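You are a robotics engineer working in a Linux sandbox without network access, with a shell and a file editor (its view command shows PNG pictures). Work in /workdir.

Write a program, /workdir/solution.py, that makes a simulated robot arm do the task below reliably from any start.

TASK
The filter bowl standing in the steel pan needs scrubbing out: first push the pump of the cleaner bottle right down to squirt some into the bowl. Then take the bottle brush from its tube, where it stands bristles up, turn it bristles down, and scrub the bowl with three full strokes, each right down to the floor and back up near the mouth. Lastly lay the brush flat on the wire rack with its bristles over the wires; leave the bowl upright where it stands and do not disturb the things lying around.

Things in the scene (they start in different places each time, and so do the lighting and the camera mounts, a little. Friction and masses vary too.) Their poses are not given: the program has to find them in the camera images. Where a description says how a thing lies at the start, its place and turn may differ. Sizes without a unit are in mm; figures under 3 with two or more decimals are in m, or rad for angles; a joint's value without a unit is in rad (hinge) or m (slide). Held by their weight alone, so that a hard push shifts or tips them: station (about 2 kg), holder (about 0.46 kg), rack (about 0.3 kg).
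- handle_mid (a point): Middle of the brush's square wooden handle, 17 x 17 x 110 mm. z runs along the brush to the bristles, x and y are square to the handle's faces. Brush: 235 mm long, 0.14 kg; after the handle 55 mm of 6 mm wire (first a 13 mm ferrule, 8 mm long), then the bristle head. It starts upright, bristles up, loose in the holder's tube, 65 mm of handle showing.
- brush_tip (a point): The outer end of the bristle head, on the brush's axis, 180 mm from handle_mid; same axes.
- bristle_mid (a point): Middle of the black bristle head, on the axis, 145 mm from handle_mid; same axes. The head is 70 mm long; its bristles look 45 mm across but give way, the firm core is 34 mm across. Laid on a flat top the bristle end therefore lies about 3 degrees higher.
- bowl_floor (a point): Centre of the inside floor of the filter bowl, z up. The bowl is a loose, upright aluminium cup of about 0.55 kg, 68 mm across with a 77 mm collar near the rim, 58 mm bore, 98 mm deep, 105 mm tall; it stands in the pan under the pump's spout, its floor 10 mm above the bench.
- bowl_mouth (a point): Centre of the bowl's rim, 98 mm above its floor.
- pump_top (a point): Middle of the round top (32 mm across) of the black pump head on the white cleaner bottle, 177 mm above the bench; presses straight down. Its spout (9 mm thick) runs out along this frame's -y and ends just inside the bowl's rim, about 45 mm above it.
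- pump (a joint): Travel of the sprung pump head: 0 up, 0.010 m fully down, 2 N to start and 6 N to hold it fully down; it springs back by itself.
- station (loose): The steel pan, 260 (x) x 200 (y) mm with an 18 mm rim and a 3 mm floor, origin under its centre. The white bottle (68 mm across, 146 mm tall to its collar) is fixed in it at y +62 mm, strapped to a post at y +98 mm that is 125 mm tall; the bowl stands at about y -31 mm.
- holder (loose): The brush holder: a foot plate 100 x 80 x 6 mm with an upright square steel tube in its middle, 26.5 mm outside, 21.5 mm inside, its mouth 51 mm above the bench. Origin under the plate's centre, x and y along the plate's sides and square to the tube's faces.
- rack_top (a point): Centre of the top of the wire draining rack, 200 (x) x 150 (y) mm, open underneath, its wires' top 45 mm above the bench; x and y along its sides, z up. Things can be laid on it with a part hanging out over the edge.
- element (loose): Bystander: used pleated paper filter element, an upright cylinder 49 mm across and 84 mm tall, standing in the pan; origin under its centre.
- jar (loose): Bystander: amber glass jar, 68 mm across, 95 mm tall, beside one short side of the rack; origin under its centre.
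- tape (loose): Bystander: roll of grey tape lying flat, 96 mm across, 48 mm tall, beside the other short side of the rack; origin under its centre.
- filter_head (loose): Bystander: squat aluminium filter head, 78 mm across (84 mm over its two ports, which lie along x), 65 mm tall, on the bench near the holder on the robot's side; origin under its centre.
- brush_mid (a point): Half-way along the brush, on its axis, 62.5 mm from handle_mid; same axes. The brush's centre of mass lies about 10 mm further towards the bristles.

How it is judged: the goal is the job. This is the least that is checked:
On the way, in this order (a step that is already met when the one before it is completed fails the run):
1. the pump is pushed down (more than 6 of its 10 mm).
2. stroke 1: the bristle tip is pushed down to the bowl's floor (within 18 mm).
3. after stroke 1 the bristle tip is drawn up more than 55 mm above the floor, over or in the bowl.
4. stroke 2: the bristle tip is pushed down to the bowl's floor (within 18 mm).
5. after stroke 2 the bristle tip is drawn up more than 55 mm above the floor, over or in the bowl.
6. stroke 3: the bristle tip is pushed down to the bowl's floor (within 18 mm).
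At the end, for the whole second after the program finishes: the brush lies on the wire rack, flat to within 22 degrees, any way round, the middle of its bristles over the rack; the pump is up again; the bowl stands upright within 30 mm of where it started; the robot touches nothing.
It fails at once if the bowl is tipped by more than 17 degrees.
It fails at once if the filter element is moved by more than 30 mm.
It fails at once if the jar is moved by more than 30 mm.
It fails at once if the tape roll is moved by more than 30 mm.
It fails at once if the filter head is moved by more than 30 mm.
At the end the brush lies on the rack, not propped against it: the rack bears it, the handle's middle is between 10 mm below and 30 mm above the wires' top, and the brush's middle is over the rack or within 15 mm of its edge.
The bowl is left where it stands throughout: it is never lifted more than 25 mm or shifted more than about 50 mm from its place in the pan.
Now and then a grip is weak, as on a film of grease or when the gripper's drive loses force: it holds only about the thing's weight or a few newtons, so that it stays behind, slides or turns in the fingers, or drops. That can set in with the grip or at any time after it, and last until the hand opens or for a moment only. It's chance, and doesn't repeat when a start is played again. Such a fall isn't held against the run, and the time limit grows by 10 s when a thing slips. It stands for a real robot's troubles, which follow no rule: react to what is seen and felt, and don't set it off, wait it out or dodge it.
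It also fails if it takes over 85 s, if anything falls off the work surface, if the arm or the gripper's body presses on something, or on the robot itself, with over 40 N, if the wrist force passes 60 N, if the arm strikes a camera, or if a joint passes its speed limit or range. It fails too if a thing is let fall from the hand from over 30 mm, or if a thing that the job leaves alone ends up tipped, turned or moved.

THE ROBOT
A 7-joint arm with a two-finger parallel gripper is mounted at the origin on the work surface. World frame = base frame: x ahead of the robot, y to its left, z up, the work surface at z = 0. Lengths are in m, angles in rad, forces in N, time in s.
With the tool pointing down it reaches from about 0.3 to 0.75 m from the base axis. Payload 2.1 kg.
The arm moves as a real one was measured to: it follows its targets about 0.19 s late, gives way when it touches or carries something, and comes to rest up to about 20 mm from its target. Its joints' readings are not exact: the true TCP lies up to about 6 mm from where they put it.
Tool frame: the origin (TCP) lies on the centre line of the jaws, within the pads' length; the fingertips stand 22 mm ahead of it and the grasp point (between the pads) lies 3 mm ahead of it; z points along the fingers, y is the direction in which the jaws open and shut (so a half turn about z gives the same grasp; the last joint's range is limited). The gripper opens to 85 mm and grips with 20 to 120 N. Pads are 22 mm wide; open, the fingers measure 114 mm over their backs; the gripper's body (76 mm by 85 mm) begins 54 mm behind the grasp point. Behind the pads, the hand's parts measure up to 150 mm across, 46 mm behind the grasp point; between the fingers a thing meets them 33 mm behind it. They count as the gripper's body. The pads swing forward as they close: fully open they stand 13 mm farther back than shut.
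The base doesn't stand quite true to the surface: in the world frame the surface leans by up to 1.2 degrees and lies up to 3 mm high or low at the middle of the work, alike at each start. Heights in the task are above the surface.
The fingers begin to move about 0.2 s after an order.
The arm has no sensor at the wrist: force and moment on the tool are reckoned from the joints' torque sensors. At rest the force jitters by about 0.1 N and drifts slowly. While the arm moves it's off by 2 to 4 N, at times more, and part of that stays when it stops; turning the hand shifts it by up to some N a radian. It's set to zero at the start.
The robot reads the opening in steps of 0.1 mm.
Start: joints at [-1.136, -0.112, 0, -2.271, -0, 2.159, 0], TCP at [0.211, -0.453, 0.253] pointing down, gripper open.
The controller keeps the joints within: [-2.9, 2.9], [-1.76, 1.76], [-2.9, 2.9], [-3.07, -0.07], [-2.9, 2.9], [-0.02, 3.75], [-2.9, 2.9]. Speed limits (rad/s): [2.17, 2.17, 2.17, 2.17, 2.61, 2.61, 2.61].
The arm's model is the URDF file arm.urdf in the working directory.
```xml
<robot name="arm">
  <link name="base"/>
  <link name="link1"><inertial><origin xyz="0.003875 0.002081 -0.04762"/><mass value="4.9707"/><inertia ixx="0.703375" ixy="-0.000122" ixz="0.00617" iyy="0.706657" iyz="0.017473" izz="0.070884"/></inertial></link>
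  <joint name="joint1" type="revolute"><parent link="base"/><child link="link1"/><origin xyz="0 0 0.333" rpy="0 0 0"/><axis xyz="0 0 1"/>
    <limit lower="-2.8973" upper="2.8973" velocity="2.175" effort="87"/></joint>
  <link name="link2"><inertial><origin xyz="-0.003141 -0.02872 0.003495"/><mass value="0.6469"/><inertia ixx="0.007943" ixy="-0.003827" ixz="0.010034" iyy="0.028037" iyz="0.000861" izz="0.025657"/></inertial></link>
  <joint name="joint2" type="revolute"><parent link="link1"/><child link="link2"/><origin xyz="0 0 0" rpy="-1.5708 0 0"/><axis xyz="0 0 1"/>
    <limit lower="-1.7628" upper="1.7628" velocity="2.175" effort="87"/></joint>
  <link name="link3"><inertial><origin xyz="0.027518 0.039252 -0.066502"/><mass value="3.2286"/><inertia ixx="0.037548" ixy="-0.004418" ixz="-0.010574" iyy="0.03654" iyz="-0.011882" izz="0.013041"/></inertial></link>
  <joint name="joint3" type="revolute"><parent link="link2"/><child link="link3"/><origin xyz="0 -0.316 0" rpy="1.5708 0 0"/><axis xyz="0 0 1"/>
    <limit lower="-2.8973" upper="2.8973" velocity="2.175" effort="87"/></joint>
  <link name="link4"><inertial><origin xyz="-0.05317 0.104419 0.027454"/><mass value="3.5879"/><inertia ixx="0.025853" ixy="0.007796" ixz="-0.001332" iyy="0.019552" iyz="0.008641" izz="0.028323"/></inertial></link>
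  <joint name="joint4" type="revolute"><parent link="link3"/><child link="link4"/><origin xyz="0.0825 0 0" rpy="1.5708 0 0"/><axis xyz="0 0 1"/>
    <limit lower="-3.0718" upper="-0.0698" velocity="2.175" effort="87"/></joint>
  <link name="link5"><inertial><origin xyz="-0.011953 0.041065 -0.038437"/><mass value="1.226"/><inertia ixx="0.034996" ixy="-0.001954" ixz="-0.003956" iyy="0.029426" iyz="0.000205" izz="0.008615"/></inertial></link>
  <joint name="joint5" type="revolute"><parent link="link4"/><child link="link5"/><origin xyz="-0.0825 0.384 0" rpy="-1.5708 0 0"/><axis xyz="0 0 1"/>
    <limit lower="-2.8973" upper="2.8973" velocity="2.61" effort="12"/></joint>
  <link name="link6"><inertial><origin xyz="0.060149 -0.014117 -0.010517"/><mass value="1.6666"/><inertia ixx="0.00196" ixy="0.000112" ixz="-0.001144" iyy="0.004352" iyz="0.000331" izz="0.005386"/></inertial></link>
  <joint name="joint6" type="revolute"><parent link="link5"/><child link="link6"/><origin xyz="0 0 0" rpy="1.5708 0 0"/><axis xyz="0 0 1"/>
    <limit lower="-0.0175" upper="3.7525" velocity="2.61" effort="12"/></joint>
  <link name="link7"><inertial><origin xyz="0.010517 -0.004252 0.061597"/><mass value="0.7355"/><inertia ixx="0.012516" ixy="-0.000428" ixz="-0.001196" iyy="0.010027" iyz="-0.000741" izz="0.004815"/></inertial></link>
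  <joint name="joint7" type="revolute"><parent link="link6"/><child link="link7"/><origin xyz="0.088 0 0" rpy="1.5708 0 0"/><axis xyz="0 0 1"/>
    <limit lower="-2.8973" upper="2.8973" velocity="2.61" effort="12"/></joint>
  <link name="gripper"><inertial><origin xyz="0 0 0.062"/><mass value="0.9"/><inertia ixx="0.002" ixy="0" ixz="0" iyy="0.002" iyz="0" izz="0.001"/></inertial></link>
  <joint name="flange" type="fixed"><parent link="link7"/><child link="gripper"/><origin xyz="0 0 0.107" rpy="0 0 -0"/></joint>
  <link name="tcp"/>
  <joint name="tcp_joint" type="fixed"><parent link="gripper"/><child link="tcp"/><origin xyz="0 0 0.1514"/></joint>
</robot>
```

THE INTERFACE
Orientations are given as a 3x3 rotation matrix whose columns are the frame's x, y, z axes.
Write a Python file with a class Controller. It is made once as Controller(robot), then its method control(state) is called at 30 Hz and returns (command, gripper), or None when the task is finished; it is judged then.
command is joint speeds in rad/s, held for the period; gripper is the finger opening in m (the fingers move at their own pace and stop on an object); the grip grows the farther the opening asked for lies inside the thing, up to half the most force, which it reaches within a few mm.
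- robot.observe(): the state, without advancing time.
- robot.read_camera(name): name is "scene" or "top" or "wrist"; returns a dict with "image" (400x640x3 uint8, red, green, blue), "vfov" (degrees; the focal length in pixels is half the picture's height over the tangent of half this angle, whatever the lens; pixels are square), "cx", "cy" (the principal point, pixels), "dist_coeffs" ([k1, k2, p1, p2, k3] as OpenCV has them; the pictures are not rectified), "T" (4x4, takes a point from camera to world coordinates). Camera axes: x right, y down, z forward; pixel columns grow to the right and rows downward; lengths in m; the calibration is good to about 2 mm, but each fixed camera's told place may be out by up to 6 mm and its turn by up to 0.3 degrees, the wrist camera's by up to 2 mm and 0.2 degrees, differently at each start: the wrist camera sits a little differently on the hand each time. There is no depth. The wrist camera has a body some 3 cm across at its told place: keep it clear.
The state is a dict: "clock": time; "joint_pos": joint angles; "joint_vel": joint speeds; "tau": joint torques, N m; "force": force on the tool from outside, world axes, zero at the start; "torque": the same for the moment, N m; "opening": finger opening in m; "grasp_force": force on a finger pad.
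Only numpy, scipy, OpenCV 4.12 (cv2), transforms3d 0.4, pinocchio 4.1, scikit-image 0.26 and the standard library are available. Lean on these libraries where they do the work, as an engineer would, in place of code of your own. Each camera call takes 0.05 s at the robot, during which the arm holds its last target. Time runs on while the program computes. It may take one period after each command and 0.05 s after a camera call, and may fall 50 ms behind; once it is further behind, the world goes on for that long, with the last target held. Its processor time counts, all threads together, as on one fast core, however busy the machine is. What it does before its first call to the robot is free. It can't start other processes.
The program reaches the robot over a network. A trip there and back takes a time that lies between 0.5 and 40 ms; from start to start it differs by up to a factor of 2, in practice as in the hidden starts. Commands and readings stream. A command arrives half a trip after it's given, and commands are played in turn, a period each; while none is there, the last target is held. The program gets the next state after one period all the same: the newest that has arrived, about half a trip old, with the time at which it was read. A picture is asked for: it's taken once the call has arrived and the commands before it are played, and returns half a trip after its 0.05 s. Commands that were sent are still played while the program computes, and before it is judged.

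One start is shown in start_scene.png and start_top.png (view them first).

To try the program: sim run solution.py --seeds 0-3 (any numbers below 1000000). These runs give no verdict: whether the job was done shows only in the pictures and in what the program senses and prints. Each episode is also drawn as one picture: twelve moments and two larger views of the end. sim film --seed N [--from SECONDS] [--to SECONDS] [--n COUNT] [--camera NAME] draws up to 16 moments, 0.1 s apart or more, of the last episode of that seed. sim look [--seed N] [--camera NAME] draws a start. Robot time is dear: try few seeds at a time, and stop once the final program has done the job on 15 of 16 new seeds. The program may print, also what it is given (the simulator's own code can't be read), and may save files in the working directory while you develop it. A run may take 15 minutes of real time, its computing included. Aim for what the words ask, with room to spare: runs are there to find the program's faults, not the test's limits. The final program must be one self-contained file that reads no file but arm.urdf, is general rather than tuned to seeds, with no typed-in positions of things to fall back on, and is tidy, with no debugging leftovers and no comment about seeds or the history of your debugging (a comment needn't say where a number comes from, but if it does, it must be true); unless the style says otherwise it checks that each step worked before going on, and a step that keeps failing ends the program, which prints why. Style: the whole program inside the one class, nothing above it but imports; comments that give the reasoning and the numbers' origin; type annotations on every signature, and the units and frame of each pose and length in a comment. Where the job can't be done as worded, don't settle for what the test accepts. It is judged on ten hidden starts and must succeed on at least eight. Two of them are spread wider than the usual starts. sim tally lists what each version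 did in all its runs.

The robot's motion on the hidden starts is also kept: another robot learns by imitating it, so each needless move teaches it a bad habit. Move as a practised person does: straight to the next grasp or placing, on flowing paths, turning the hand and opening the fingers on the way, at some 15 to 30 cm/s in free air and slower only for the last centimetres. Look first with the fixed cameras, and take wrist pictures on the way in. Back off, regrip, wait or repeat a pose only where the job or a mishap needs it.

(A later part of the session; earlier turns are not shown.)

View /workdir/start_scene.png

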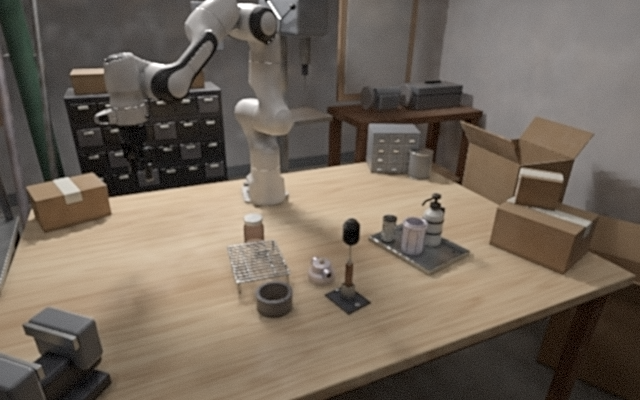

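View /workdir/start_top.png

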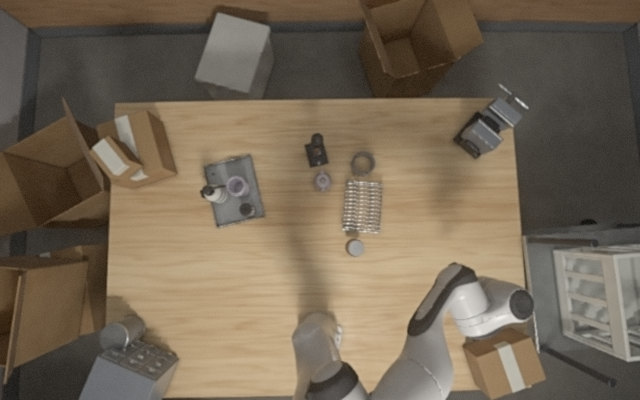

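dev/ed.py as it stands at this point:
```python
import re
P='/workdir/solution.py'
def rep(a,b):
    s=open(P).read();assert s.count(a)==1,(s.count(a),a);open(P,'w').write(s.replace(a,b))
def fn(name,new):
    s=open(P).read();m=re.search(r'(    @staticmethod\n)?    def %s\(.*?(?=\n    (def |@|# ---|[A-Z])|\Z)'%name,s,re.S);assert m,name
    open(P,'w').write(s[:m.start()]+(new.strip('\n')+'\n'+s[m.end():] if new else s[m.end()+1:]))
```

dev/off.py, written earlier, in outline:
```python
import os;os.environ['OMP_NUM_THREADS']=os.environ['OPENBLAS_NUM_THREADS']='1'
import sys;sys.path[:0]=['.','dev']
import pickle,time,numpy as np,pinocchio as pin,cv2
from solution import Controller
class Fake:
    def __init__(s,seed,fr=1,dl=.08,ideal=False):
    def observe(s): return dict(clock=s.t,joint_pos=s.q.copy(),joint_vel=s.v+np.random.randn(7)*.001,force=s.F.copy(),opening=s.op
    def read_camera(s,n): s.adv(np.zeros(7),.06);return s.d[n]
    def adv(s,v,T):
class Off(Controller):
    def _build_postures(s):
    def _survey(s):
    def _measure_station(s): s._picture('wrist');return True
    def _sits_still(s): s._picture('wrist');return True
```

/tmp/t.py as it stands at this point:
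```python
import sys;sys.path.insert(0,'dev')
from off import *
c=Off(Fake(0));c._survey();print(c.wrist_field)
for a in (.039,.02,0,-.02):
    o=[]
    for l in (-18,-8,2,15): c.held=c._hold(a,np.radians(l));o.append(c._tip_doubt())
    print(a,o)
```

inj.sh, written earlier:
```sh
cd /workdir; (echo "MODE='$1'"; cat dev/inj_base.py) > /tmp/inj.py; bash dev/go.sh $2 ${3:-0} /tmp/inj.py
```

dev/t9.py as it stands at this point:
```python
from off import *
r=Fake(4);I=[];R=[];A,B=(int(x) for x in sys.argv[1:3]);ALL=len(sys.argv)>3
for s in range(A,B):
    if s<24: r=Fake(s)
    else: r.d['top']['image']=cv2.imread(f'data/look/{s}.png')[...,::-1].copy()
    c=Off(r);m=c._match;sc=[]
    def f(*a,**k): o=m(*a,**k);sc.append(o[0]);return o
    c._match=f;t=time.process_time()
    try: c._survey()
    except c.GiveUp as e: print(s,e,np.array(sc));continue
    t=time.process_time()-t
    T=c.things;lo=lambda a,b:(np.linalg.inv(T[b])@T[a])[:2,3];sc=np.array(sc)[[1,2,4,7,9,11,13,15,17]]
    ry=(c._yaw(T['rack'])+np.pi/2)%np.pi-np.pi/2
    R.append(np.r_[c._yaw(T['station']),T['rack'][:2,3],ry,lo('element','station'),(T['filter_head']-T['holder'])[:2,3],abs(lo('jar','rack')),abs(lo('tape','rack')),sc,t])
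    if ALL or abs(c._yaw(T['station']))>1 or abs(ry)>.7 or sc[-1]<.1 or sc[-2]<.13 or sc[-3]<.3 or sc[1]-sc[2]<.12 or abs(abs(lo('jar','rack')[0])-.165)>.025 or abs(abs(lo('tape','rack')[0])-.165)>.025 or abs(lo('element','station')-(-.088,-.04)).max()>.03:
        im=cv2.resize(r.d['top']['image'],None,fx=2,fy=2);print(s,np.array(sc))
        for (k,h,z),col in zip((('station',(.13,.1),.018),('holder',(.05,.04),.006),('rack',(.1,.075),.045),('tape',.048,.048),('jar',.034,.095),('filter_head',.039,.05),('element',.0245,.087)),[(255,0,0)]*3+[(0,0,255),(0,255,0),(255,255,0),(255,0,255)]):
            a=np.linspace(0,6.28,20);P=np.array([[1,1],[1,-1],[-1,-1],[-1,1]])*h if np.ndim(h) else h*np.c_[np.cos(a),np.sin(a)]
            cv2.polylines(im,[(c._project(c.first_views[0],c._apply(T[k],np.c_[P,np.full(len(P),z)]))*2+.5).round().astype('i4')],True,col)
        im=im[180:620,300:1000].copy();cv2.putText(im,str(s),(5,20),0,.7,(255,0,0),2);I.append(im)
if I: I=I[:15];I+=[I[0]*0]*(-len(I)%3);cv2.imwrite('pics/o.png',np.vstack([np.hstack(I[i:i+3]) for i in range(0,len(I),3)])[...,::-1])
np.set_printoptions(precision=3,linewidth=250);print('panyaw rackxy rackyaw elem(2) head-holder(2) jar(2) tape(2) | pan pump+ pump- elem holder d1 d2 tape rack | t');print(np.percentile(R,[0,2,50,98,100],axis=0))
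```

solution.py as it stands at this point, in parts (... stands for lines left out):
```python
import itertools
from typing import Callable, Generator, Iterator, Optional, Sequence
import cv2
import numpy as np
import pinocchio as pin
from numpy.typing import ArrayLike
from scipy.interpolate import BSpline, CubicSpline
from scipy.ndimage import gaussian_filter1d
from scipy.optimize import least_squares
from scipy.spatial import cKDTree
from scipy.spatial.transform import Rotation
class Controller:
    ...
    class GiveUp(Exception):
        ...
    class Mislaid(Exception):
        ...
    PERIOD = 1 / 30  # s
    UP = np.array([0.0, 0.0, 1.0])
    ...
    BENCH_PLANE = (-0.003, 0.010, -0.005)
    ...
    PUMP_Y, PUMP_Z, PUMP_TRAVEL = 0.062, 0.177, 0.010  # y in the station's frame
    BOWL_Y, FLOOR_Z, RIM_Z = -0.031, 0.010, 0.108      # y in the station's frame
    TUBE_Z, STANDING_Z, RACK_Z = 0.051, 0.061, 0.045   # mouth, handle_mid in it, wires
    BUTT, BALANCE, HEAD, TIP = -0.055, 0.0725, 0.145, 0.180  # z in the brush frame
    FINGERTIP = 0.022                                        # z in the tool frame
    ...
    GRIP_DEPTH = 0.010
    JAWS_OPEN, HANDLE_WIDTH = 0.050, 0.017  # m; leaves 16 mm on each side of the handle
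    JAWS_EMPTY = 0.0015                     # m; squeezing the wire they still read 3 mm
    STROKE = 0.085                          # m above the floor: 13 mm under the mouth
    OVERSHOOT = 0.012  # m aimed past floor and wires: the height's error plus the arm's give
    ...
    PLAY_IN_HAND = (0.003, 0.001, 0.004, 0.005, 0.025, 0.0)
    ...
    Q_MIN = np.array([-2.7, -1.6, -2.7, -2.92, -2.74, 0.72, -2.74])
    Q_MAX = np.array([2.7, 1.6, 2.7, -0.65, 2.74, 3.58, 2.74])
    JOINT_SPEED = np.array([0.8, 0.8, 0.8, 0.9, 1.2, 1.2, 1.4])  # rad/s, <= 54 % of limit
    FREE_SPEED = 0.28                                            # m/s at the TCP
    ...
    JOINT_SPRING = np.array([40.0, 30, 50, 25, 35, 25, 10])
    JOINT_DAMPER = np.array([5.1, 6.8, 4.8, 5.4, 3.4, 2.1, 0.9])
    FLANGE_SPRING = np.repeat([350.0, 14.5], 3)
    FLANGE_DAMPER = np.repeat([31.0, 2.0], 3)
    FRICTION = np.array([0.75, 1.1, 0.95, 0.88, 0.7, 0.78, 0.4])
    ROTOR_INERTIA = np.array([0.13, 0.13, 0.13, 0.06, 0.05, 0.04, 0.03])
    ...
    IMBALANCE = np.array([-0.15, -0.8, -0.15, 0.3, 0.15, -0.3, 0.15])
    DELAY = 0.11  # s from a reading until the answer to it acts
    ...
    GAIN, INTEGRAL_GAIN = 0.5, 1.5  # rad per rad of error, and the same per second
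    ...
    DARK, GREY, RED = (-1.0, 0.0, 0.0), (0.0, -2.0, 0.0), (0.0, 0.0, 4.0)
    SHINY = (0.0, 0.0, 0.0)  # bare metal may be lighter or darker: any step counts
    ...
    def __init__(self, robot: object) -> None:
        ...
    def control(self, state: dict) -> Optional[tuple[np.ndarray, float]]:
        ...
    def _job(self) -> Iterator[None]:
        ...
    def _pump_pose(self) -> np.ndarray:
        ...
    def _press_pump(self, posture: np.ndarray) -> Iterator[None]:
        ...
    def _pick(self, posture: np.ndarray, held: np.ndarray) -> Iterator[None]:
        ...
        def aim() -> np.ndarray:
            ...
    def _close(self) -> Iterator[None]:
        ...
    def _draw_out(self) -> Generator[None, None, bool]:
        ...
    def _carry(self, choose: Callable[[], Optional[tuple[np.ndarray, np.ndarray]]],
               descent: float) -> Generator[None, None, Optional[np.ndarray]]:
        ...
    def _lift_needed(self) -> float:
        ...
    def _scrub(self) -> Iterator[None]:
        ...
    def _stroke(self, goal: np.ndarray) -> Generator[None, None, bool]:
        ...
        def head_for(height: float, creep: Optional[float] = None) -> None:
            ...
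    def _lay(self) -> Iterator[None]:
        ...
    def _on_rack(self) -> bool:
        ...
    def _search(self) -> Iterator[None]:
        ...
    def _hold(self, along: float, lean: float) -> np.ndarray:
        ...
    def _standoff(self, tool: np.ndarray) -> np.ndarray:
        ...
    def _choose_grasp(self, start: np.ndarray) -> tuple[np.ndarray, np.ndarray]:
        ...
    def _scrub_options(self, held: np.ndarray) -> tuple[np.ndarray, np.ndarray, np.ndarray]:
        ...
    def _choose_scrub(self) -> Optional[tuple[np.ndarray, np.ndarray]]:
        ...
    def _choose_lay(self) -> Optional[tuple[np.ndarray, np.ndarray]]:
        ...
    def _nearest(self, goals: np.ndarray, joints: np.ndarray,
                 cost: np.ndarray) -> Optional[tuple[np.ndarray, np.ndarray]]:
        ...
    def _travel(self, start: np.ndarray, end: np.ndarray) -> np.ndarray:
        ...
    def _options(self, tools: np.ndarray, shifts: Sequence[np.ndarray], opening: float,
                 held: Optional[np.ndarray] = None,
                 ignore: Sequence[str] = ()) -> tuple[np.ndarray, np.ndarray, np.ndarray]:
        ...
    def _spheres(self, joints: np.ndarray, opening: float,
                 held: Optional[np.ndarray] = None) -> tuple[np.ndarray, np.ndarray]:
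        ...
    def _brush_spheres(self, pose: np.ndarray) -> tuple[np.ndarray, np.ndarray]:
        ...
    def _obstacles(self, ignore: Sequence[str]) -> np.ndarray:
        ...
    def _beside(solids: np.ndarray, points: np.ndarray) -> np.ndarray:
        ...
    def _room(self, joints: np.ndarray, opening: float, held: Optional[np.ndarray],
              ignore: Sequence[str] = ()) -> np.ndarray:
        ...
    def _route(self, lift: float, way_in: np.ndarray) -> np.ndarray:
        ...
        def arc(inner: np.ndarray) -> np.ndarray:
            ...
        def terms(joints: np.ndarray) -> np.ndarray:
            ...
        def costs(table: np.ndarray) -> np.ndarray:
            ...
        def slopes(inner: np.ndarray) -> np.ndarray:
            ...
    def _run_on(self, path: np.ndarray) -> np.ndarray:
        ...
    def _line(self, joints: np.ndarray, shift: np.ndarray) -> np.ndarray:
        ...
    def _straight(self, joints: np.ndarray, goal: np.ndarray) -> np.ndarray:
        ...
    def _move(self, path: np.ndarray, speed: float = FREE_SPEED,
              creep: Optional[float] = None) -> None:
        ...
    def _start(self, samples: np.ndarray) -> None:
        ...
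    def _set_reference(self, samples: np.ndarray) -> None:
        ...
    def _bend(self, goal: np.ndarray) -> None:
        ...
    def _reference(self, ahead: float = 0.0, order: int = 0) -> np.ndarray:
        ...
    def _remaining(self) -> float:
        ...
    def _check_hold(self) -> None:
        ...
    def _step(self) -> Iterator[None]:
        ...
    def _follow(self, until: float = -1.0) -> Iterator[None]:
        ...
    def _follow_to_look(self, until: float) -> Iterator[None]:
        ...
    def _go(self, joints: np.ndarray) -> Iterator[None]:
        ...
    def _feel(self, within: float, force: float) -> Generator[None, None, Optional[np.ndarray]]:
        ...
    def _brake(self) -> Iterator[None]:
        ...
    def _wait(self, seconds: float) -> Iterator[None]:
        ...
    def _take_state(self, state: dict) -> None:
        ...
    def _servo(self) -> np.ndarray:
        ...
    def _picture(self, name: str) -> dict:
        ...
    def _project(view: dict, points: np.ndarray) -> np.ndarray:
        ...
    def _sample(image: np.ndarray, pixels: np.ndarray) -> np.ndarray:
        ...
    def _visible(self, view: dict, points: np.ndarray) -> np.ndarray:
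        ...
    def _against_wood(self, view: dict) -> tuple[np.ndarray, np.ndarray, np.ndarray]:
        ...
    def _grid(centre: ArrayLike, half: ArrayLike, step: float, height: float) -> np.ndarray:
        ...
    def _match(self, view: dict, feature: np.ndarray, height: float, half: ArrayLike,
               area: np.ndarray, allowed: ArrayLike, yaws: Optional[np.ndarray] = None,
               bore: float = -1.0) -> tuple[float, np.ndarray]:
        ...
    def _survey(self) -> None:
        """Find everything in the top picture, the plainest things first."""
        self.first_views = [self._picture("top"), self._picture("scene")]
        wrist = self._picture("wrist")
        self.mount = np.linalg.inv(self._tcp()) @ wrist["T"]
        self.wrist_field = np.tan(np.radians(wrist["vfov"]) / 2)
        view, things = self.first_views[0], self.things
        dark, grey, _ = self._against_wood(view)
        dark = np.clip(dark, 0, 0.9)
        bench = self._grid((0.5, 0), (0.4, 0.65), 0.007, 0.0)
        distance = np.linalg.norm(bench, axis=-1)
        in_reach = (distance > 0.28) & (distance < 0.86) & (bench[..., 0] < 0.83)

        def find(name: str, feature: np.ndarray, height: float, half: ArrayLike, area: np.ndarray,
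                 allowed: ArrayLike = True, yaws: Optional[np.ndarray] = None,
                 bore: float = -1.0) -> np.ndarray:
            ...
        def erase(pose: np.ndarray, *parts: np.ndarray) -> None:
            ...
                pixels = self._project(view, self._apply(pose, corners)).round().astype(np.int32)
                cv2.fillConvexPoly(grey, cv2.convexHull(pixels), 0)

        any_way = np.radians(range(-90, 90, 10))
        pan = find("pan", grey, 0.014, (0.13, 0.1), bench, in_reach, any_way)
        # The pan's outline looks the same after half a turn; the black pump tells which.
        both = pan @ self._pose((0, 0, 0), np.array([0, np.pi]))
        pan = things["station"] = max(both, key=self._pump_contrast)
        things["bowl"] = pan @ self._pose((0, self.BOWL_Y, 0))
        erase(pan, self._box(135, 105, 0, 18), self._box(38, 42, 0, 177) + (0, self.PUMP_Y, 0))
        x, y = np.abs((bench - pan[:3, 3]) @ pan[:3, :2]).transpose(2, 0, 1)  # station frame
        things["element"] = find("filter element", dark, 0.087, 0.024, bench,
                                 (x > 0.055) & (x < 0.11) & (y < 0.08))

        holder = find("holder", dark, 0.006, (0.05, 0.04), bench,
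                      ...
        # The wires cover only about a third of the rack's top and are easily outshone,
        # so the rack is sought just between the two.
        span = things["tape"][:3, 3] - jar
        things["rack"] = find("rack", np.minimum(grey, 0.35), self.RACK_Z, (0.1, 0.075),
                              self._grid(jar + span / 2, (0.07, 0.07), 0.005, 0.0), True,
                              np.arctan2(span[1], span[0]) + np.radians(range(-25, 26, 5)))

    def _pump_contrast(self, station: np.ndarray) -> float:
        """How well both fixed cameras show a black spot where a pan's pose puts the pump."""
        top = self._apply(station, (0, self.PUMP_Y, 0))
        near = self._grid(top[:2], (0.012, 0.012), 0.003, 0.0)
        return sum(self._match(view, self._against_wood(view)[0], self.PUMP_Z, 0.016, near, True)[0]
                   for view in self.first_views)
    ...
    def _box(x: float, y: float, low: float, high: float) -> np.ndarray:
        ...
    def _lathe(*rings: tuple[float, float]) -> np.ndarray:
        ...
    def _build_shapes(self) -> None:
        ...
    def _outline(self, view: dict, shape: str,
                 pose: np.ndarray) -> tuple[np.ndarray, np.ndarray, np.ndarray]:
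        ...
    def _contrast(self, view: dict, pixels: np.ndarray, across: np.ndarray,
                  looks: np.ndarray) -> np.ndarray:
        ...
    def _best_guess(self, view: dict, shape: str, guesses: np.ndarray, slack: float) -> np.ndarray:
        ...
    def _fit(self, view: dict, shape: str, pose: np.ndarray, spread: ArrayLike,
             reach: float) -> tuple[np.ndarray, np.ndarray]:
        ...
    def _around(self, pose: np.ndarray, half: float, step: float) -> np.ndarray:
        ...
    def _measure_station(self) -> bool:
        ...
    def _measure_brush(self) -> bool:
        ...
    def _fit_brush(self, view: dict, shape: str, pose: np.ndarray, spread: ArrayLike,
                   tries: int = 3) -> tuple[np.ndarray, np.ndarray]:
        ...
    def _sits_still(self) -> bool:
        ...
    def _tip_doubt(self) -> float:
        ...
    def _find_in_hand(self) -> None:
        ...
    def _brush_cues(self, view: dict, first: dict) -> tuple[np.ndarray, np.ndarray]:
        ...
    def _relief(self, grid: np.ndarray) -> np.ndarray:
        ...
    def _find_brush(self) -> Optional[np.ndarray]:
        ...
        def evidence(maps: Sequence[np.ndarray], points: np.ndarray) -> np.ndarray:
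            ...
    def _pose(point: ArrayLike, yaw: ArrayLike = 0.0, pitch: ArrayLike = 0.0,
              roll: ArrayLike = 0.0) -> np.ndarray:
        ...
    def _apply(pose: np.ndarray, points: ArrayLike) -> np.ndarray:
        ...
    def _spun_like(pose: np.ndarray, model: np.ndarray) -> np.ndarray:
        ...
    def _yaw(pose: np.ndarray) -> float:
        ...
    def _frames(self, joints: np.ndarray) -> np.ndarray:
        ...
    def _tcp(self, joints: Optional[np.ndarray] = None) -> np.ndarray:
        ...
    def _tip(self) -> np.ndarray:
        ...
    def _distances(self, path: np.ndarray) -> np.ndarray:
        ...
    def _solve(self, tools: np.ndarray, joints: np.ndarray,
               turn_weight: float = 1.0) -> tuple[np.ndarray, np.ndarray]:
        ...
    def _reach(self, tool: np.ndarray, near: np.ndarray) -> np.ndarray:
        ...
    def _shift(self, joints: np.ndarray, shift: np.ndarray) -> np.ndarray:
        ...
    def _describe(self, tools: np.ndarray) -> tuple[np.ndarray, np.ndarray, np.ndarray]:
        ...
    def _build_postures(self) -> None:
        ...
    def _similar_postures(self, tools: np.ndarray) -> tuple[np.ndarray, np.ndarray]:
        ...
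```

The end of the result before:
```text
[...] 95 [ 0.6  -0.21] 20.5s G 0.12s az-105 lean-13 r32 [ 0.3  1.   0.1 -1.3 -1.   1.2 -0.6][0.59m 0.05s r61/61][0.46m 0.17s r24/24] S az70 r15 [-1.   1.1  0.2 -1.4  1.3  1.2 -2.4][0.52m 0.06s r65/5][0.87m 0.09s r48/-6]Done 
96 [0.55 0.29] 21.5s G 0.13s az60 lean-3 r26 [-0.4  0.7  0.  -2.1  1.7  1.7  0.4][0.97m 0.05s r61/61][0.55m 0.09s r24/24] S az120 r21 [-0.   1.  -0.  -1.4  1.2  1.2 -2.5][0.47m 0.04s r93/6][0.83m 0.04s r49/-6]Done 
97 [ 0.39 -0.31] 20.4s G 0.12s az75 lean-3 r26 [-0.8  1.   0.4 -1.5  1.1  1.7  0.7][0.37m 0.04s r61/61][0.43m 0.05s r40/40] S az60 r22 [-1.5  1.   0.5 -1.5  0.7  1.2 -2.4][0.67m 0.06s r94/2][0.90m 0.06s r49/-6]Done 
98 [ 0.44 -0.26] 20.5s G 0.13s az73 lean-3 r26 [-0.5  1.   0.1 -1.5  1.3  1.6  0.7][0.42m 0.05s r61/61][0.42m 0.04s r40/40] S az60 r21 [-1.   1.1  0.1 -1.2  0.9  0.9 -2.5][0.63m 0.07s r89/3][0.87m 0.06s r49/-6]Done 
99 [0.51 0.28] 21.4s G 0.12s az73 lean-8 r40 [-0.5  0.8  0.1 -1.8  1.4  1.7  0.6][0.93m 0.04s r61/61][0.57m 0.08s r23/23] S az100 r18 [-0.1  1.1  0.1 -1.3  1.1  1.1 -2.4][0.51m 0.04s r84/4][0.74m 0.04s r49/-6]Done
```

```bash
cd /workdir && cat > /tmp/e.py <<'EOF'
import sys;sys.path.insert(0,'dev')
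from ed import *
fn('_pump_contrast','')
rep('''        pan = things["station"] = max(both, key=self._pump_contrast)
''','''        blackness = [self._match(view, black, self.PUMP_Z, 0.016,
                                 self._grid(top[:2], (0.012, 0.012), 0.003, 0.0), True)[0]
                     for top in both @ (0, self.PUMP_Y, 0, 1)]
        pan = things["station"] = both[np.argmax(blackness)]
''')
rep('''        dark, grey, _ = self._against_wood(view)
        dark = np.clip(dark, 0, 0.9)
''','''        black, grey, _ = self._against_wood(view)
        dark = np.clip(black, 0, 0.9)  # so that a small black spot cannot outweigh a shape
''')
EOF
python /tmp/e.py; sed -i 's/\[\[1,2,4,7,9,11,13,15,17\]\]/[[1,2,3,5,7,9,11,13,15]]/' dev/t9.py; python dev/t9.py 500 660 | tail -9 | cut -c1-170; python dev/plan.py 1000 1200 > /tmp/p.txt; grep -c Done /tmp/p.txt; grep -c NOSCRUB /tmp/p.txt; grep -v Done /tmp/p.txt; grep -n "_pump_contrast" solution.py; sed -n '/def _survey/,/def _build_shapes/p' solution.py | tail -25
```

```bash
cd /workdir && sed -i "s/'lift':.36/'lift':.24/" dev/inj_base.py && bash dev/inj.sh slide 13; bash dev/inj.sh lift 14
```

```text
562 [0.67 0.67 0.12 0.45 0.56 0.69 0.55 0.33 0.19]
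607 [0.48 0.41 0.31 0.33 0.44 0.58 0.44 0.28 0.22]
657 [0.58 0.32 0.2  0.4  0.64 0.63 0.52 0.28 0.16]
panyaw rackxy rackyaw elem(2) head-holder(2) jar(2) tape(2) | pan pump+ pump- elem holder d1 d2 tape rack | t
[[-0.628  0.353 -0.413 -0.379 -0.108 -0.065 -0.152 -0.113  0.149  0.001  0.152  0.     0.432  0.319 -0.02   0.233  0.34   0.472  0.388  0.144  0.1    0.117]
 [-0.541  0.381 -0.383 -0.359 -0.103 -0.062 -0.151 -0.091  0.152  0.001  0.153  0.001  0.48   0.392 -0.006  0.263  0.358  0.483  0.397  0.178  0.107  0.122]
 [-0.017  0.512  0.149 -0.014 -0.087 -0.045 -0.127  0.014  0.167  0.024  0.165  0.023  0.612  0.572  0.126  0.408  0.505  0.604  0.492  0.288  0.181  0.138]
 [ 0.468  0.653  0.383  0.398 -0.078 -0.021 -0.09   0.102  0.181  0.054  0.18   0.049  0.698  0.771  0.327  0.56   0.651  0.712  0.578  0.395  0.249  0.165]
 [ 0.628  0.681  0.414  0.435 -0.076 -0.018 -0.087  0.124  0.193  0.06   0.185  0.053  0.732  0.815  0.346  0.592  0.68   0.738  0.594  0.413  0.259  0.175]]
200
4
            things[name] = self._pose((eye + ray * (height - eye[2]) / ray[2]) * (1, 1, 0))
        jar = things["jar"][:3, 3]
        # The rack's 0.2 m, their own radii and two small gaps lie between jar and tape.
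        things["tape"] = find("tape", grey, 0.046, 0.048, bench,
                              np.abs(np.linalg.norm(bench - jar, axis=-1) - 0.36) < 0.1, bore=0.034)
        erase(things["tape"], self._lathe((50, 0), (50, 48)))
        # The wires cover only about a third of the rack's top and are easily outshone,
        # so the rack is sought just between the two.
        span = things["tape"][:3, 3] - jar
        things["rack"] = find("rack", np.minimum(grey, 0.35), self.RACK_Z, (0.1, 0.075),
                              self._grid(jar + span / 2, (0.07, 0.07), 0.005, 0.0), True,
                              np.arctan2(span[1], span[0]) + np.radians(range(-25, 26, 5)))

    @staticmethod
    def _box(x: float, y: float, low: float, high: float) -> np.ndarray:
        """Corners (m) of an upright box from its half sizes and heights in mm."""
        return np.array(list(itertools.product((-x, x), (-y, y), (low, high)))) / 1000

    @staticmethod
    def _lathe(*rings: tuple[float, float]) -> np.ndarray:
        """Points (m) on an upright round part from (radius, height) pairs in mm."""
        angles = np.linspace(0, 2 * np.pi, 32, endpoint=False)
        return np.array([(r * np.cos(a), r * np.sin(a), z) for r, z in rings for a in angles]) / 1e3

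    def _build_shapes(self) -> None:
```

```text
seed 13: ran (40.71 s, 3.81 s of it while the program computed)
  peaks : {'wrist_N': 23.5, 'joint_speed': 0.75}
    3.6 feel [-4.9  1.  15.2] z -12.3
    10.1 INJECT slide
    10.7 held tip [-137.6   -0.5  -21.7] lean -12.8 open 10.0 gf 59 tipz 152.8 cpu 0.090
    The brush has slipped in the fingers.
    11.3 WIDE True [-189.9    7.9   43.1] lean 1.9
    13.7 held tip [-184.     5.8   34.8] lean -2.8 open 9.7 gf 62 tipz 143.0 cpu 0.028
    The brush has slipped in the fingers.
    14.2 WIDE False [-184.     5.8   34.8] lean -2.8
    17.7 feel [-0.1  1.7 13.9] z 102.2
    The brush caught 89 mm above the bowl's floor.
    Looking for the brush: it slid out of the fingers.
    18.5 FIND (array([ 325.1, -256. ,    9.4]), array([-1. , -9.9,  0.5]))
    19.0 FIND (array([ 335.1, -261. ,    9.4]), array([-1. , -9.9,  0.5]))
    26.6 feel [-0.8  3.4 12.6] z 65.7
    The brush caught 53 mm above the bowl's floor.
    29.6 feel [ 0.5  0.4 17.9] z 64.2
    The brush caught 51 mm above the bowl's floor.
    32.8 feel [-0.7  1.8 17.4] z 63.1
    The brush caught 50 mm above the bowl's floor.
    36.1 feel [-0.8  3.8 15.3] z 58.8
    The brush caught 46 mm above the bowl's floor.
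    39.4 feel [ 0.5  3.3 10.8] z 54.3
    The brush caught 41 mm above the bowl's floor.
    Stopped: the brush does not get down to the bowl's floor.
seed 13 drawn, picture: /workdir/pics/film_54_13.png
1 run
seed 14: ran (16.16 s, 1.22 s of it while the program computed)
  peaks : {'wrist_N': 14.92, 'joint_speed': 0.61}
    3.2 feel [-2.6  1.  13.6] z -13.1
    7.4 INJECT lift
    8.9 held tip [-139.6    0.    -9.6] lean -8.0 open 3.6 gf 59 tipz 319.0 cpu 0.075
    The brush has slipped in the fingers.
    9.5 WIDE True [-79.5  -1.1 -12.2] lean -13.7
    13.4 feel [-1.  -1.5  8.3] z 67.5
    Stopped: the hand has no room to grip the brush.
seed 14 drawn, picture: /workdir/pics/film_55_14.png
1 run
```

View /workdir/pics/film_54_13.png

View /workdir/pics/film_55_14.png

```bash
cd /workdir && python dev/show.py 14 && cat > /tmp/t.py <<'EOF'
import sys;sys.path.insert(0,'dev')
from off import *
L,V,F=pickle.load(open('data/run14.pkl','rb'))
for l in L:
    if 7.2<l[0]['clock']<8.6: print(round(l[0]['clock'],2),l[0]['force'],round(l[3][2,3]*1e3),round(l[0]['opening']*1e3,1),round(l[0]['grasp_force']))
print(F[-1]);print(V[-1]['things']['rack'])
EOF
python /tmp/t.py
```

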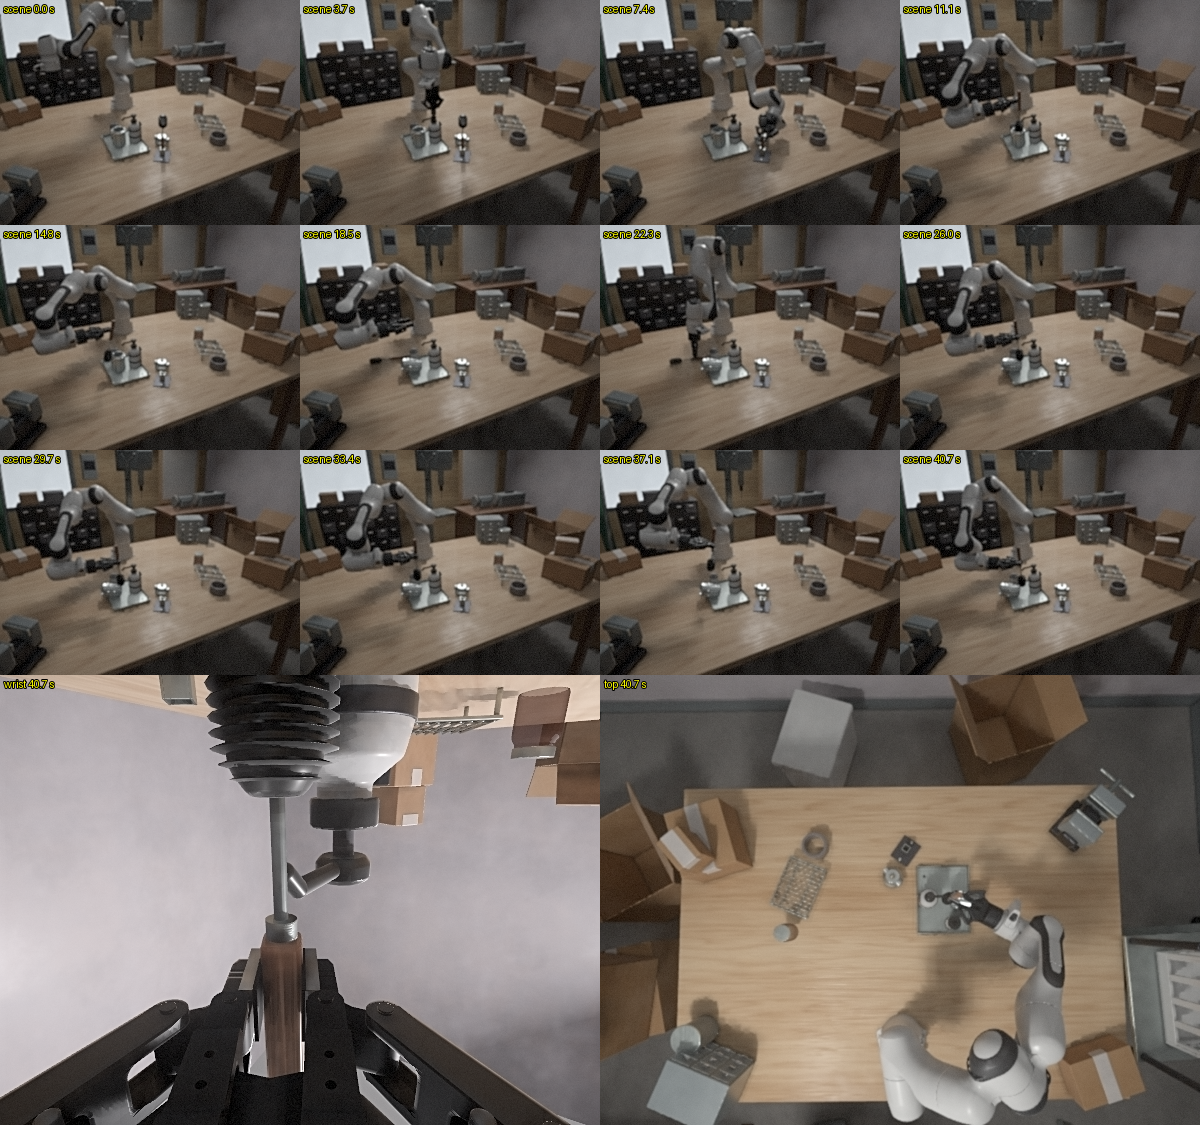

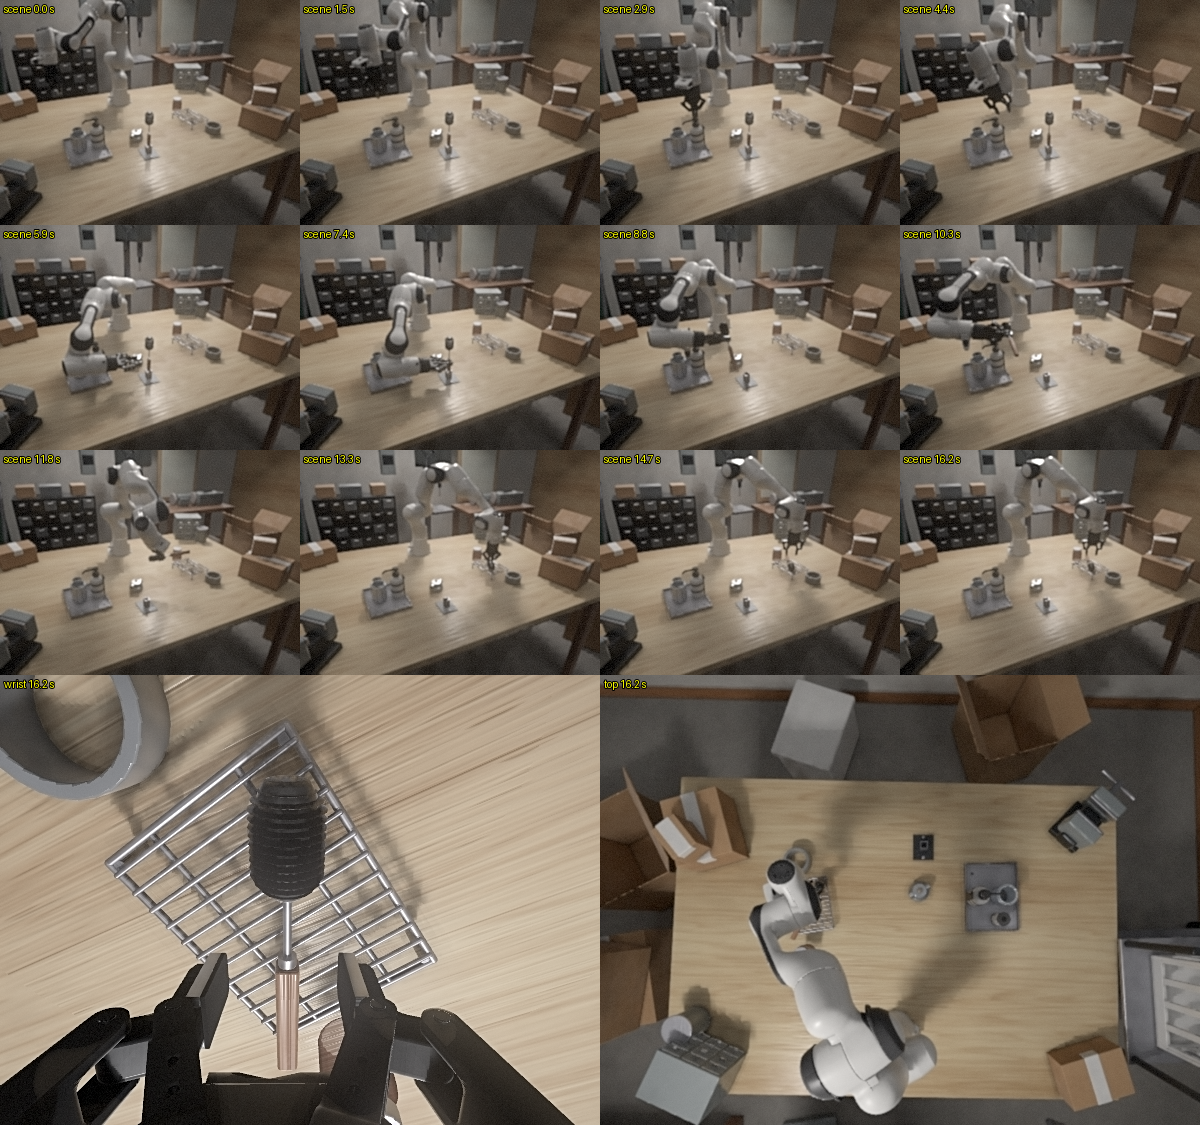

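```text
7.23 [-1.07  1.99 -0.36] 94 16.0 60
7.27 [-1.06  1.79 -0.68] 94 16.0 60
7.36 [-0.67  1.82 -0.43] 94 16.0 60
7.39 [-0.81  1.92 -0.72] 94 16.0 60
7.42 [-1.01  1.85 -0.52] 94 16.0 60
7.46 [-0.85  2.01 -0.82] 94 16.0 60
7.49 [-0.67  1.78 -2.31] 95 16.0 60
7.53 [-1.05  1.77 -2.96] 95 16.0 60
7.56 [-1.38  1.86 -3.16] 96 16.0 60
7.59 [-1.63  2.1  -2.  ] 98 18.4 0
7.62 [-1.63  2.25 -2.22] 101 19.7 0
7.66 [-1.56  1.7  -2.68] 105 19.8 0
7.69 [-0.14  2.14 -2.5 ] 110 20.0 0
7.72 [-0.24  1.75 -2.46] 115 20.0 0
7.76 [-0.17  2.13 -1.2 ] 121 20.0 0
7.79 [-1.07  1.43 -0.94] 126 20.0 0
7.83 [-0.16  2.11 -0.26] 132 20.0 0
7.86 [-0.79  1.87  0.55] 137 17.4 0
7.89 [-0.36  2.41  1.29] 143 12.8 0
7.92 [-0.27  2.59  1.29] 148 7.9 0
7.96 [ 1.1   2.86 -0.3 ] 152 3.7 61
7.99 [ 1.02  3.02 -1.11] 156 3.6 58
8.03 [ 0.58  3.34 -0.58] 159 3.6 59
8.06 [ 0.53  3.33 -1.59] 162 3.6 59
8.09 [ 0.48  4.53 -1.16] 165 3.6 58
8.12 [-0.2   4.87 -0.78] 168 3.6 59
8.16 [ 0.03  4.87 -0.79] 171 3.6 59
8.19 [ 0.55  5.12 -1.78] 174 3.6 59
8.22 [-0.19  3.66 -1.62] 177 3.6 59
8.26 [-1.48  3.01 -2.69] 179 3.6 59
8.29 [-1.75  3.39 -0.84] 182 4.8 23
8.32 [-2.54  3.83 -0.44] 185 5.4 14
8.36 [-2.57  4.09 -1.06] 188 3.7 59
8.39 [-2.65  3.56 -0.85] 191 3.6 58
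8.43 [-1.72  4.13 -1.23] 195 3.6 58
8.46 [-1.15  3.94 -1.25] 198 3.6 58
8.49 [-0.16  3.64 -0.49] 201 3.6 59
8.53 [ 0.55  2.64 -1.03] 204 3.6 59
8.56 [ 0.99  2.82 -1.84] 207 3.6 59
8.59 [ 0.72  2.44 -1.66] 210 3.6 59
([12], 'brush', array([[ 0.06,  0.41,  0.91,  0.38],
       [-0.14,  0.91, -0.4 ,  0.35],
       [-0.99, -0.11,  0.11,  0.04],
       [ 0.  ,  0.  ,  0.  ,  1.  ]]), array([[ 0.06,  0.42,  0.91,  0.38],
       [-0.14,  0.9 , -0.41,  0.35],
       [-0.99, -0.1 ,  0.11,  0.04],
       [ 0.  ,  0.  ,  0.  ,  1.  ]]), np.float64(0.6541353383458647))
[[ 0.98 -0.19  0.    0.46]
 [ 0.19  0.98  0.    0.32]
 [ 0.    0.    1.    0.  ]
 [ 0.    0.    0.    1.  ]]
```

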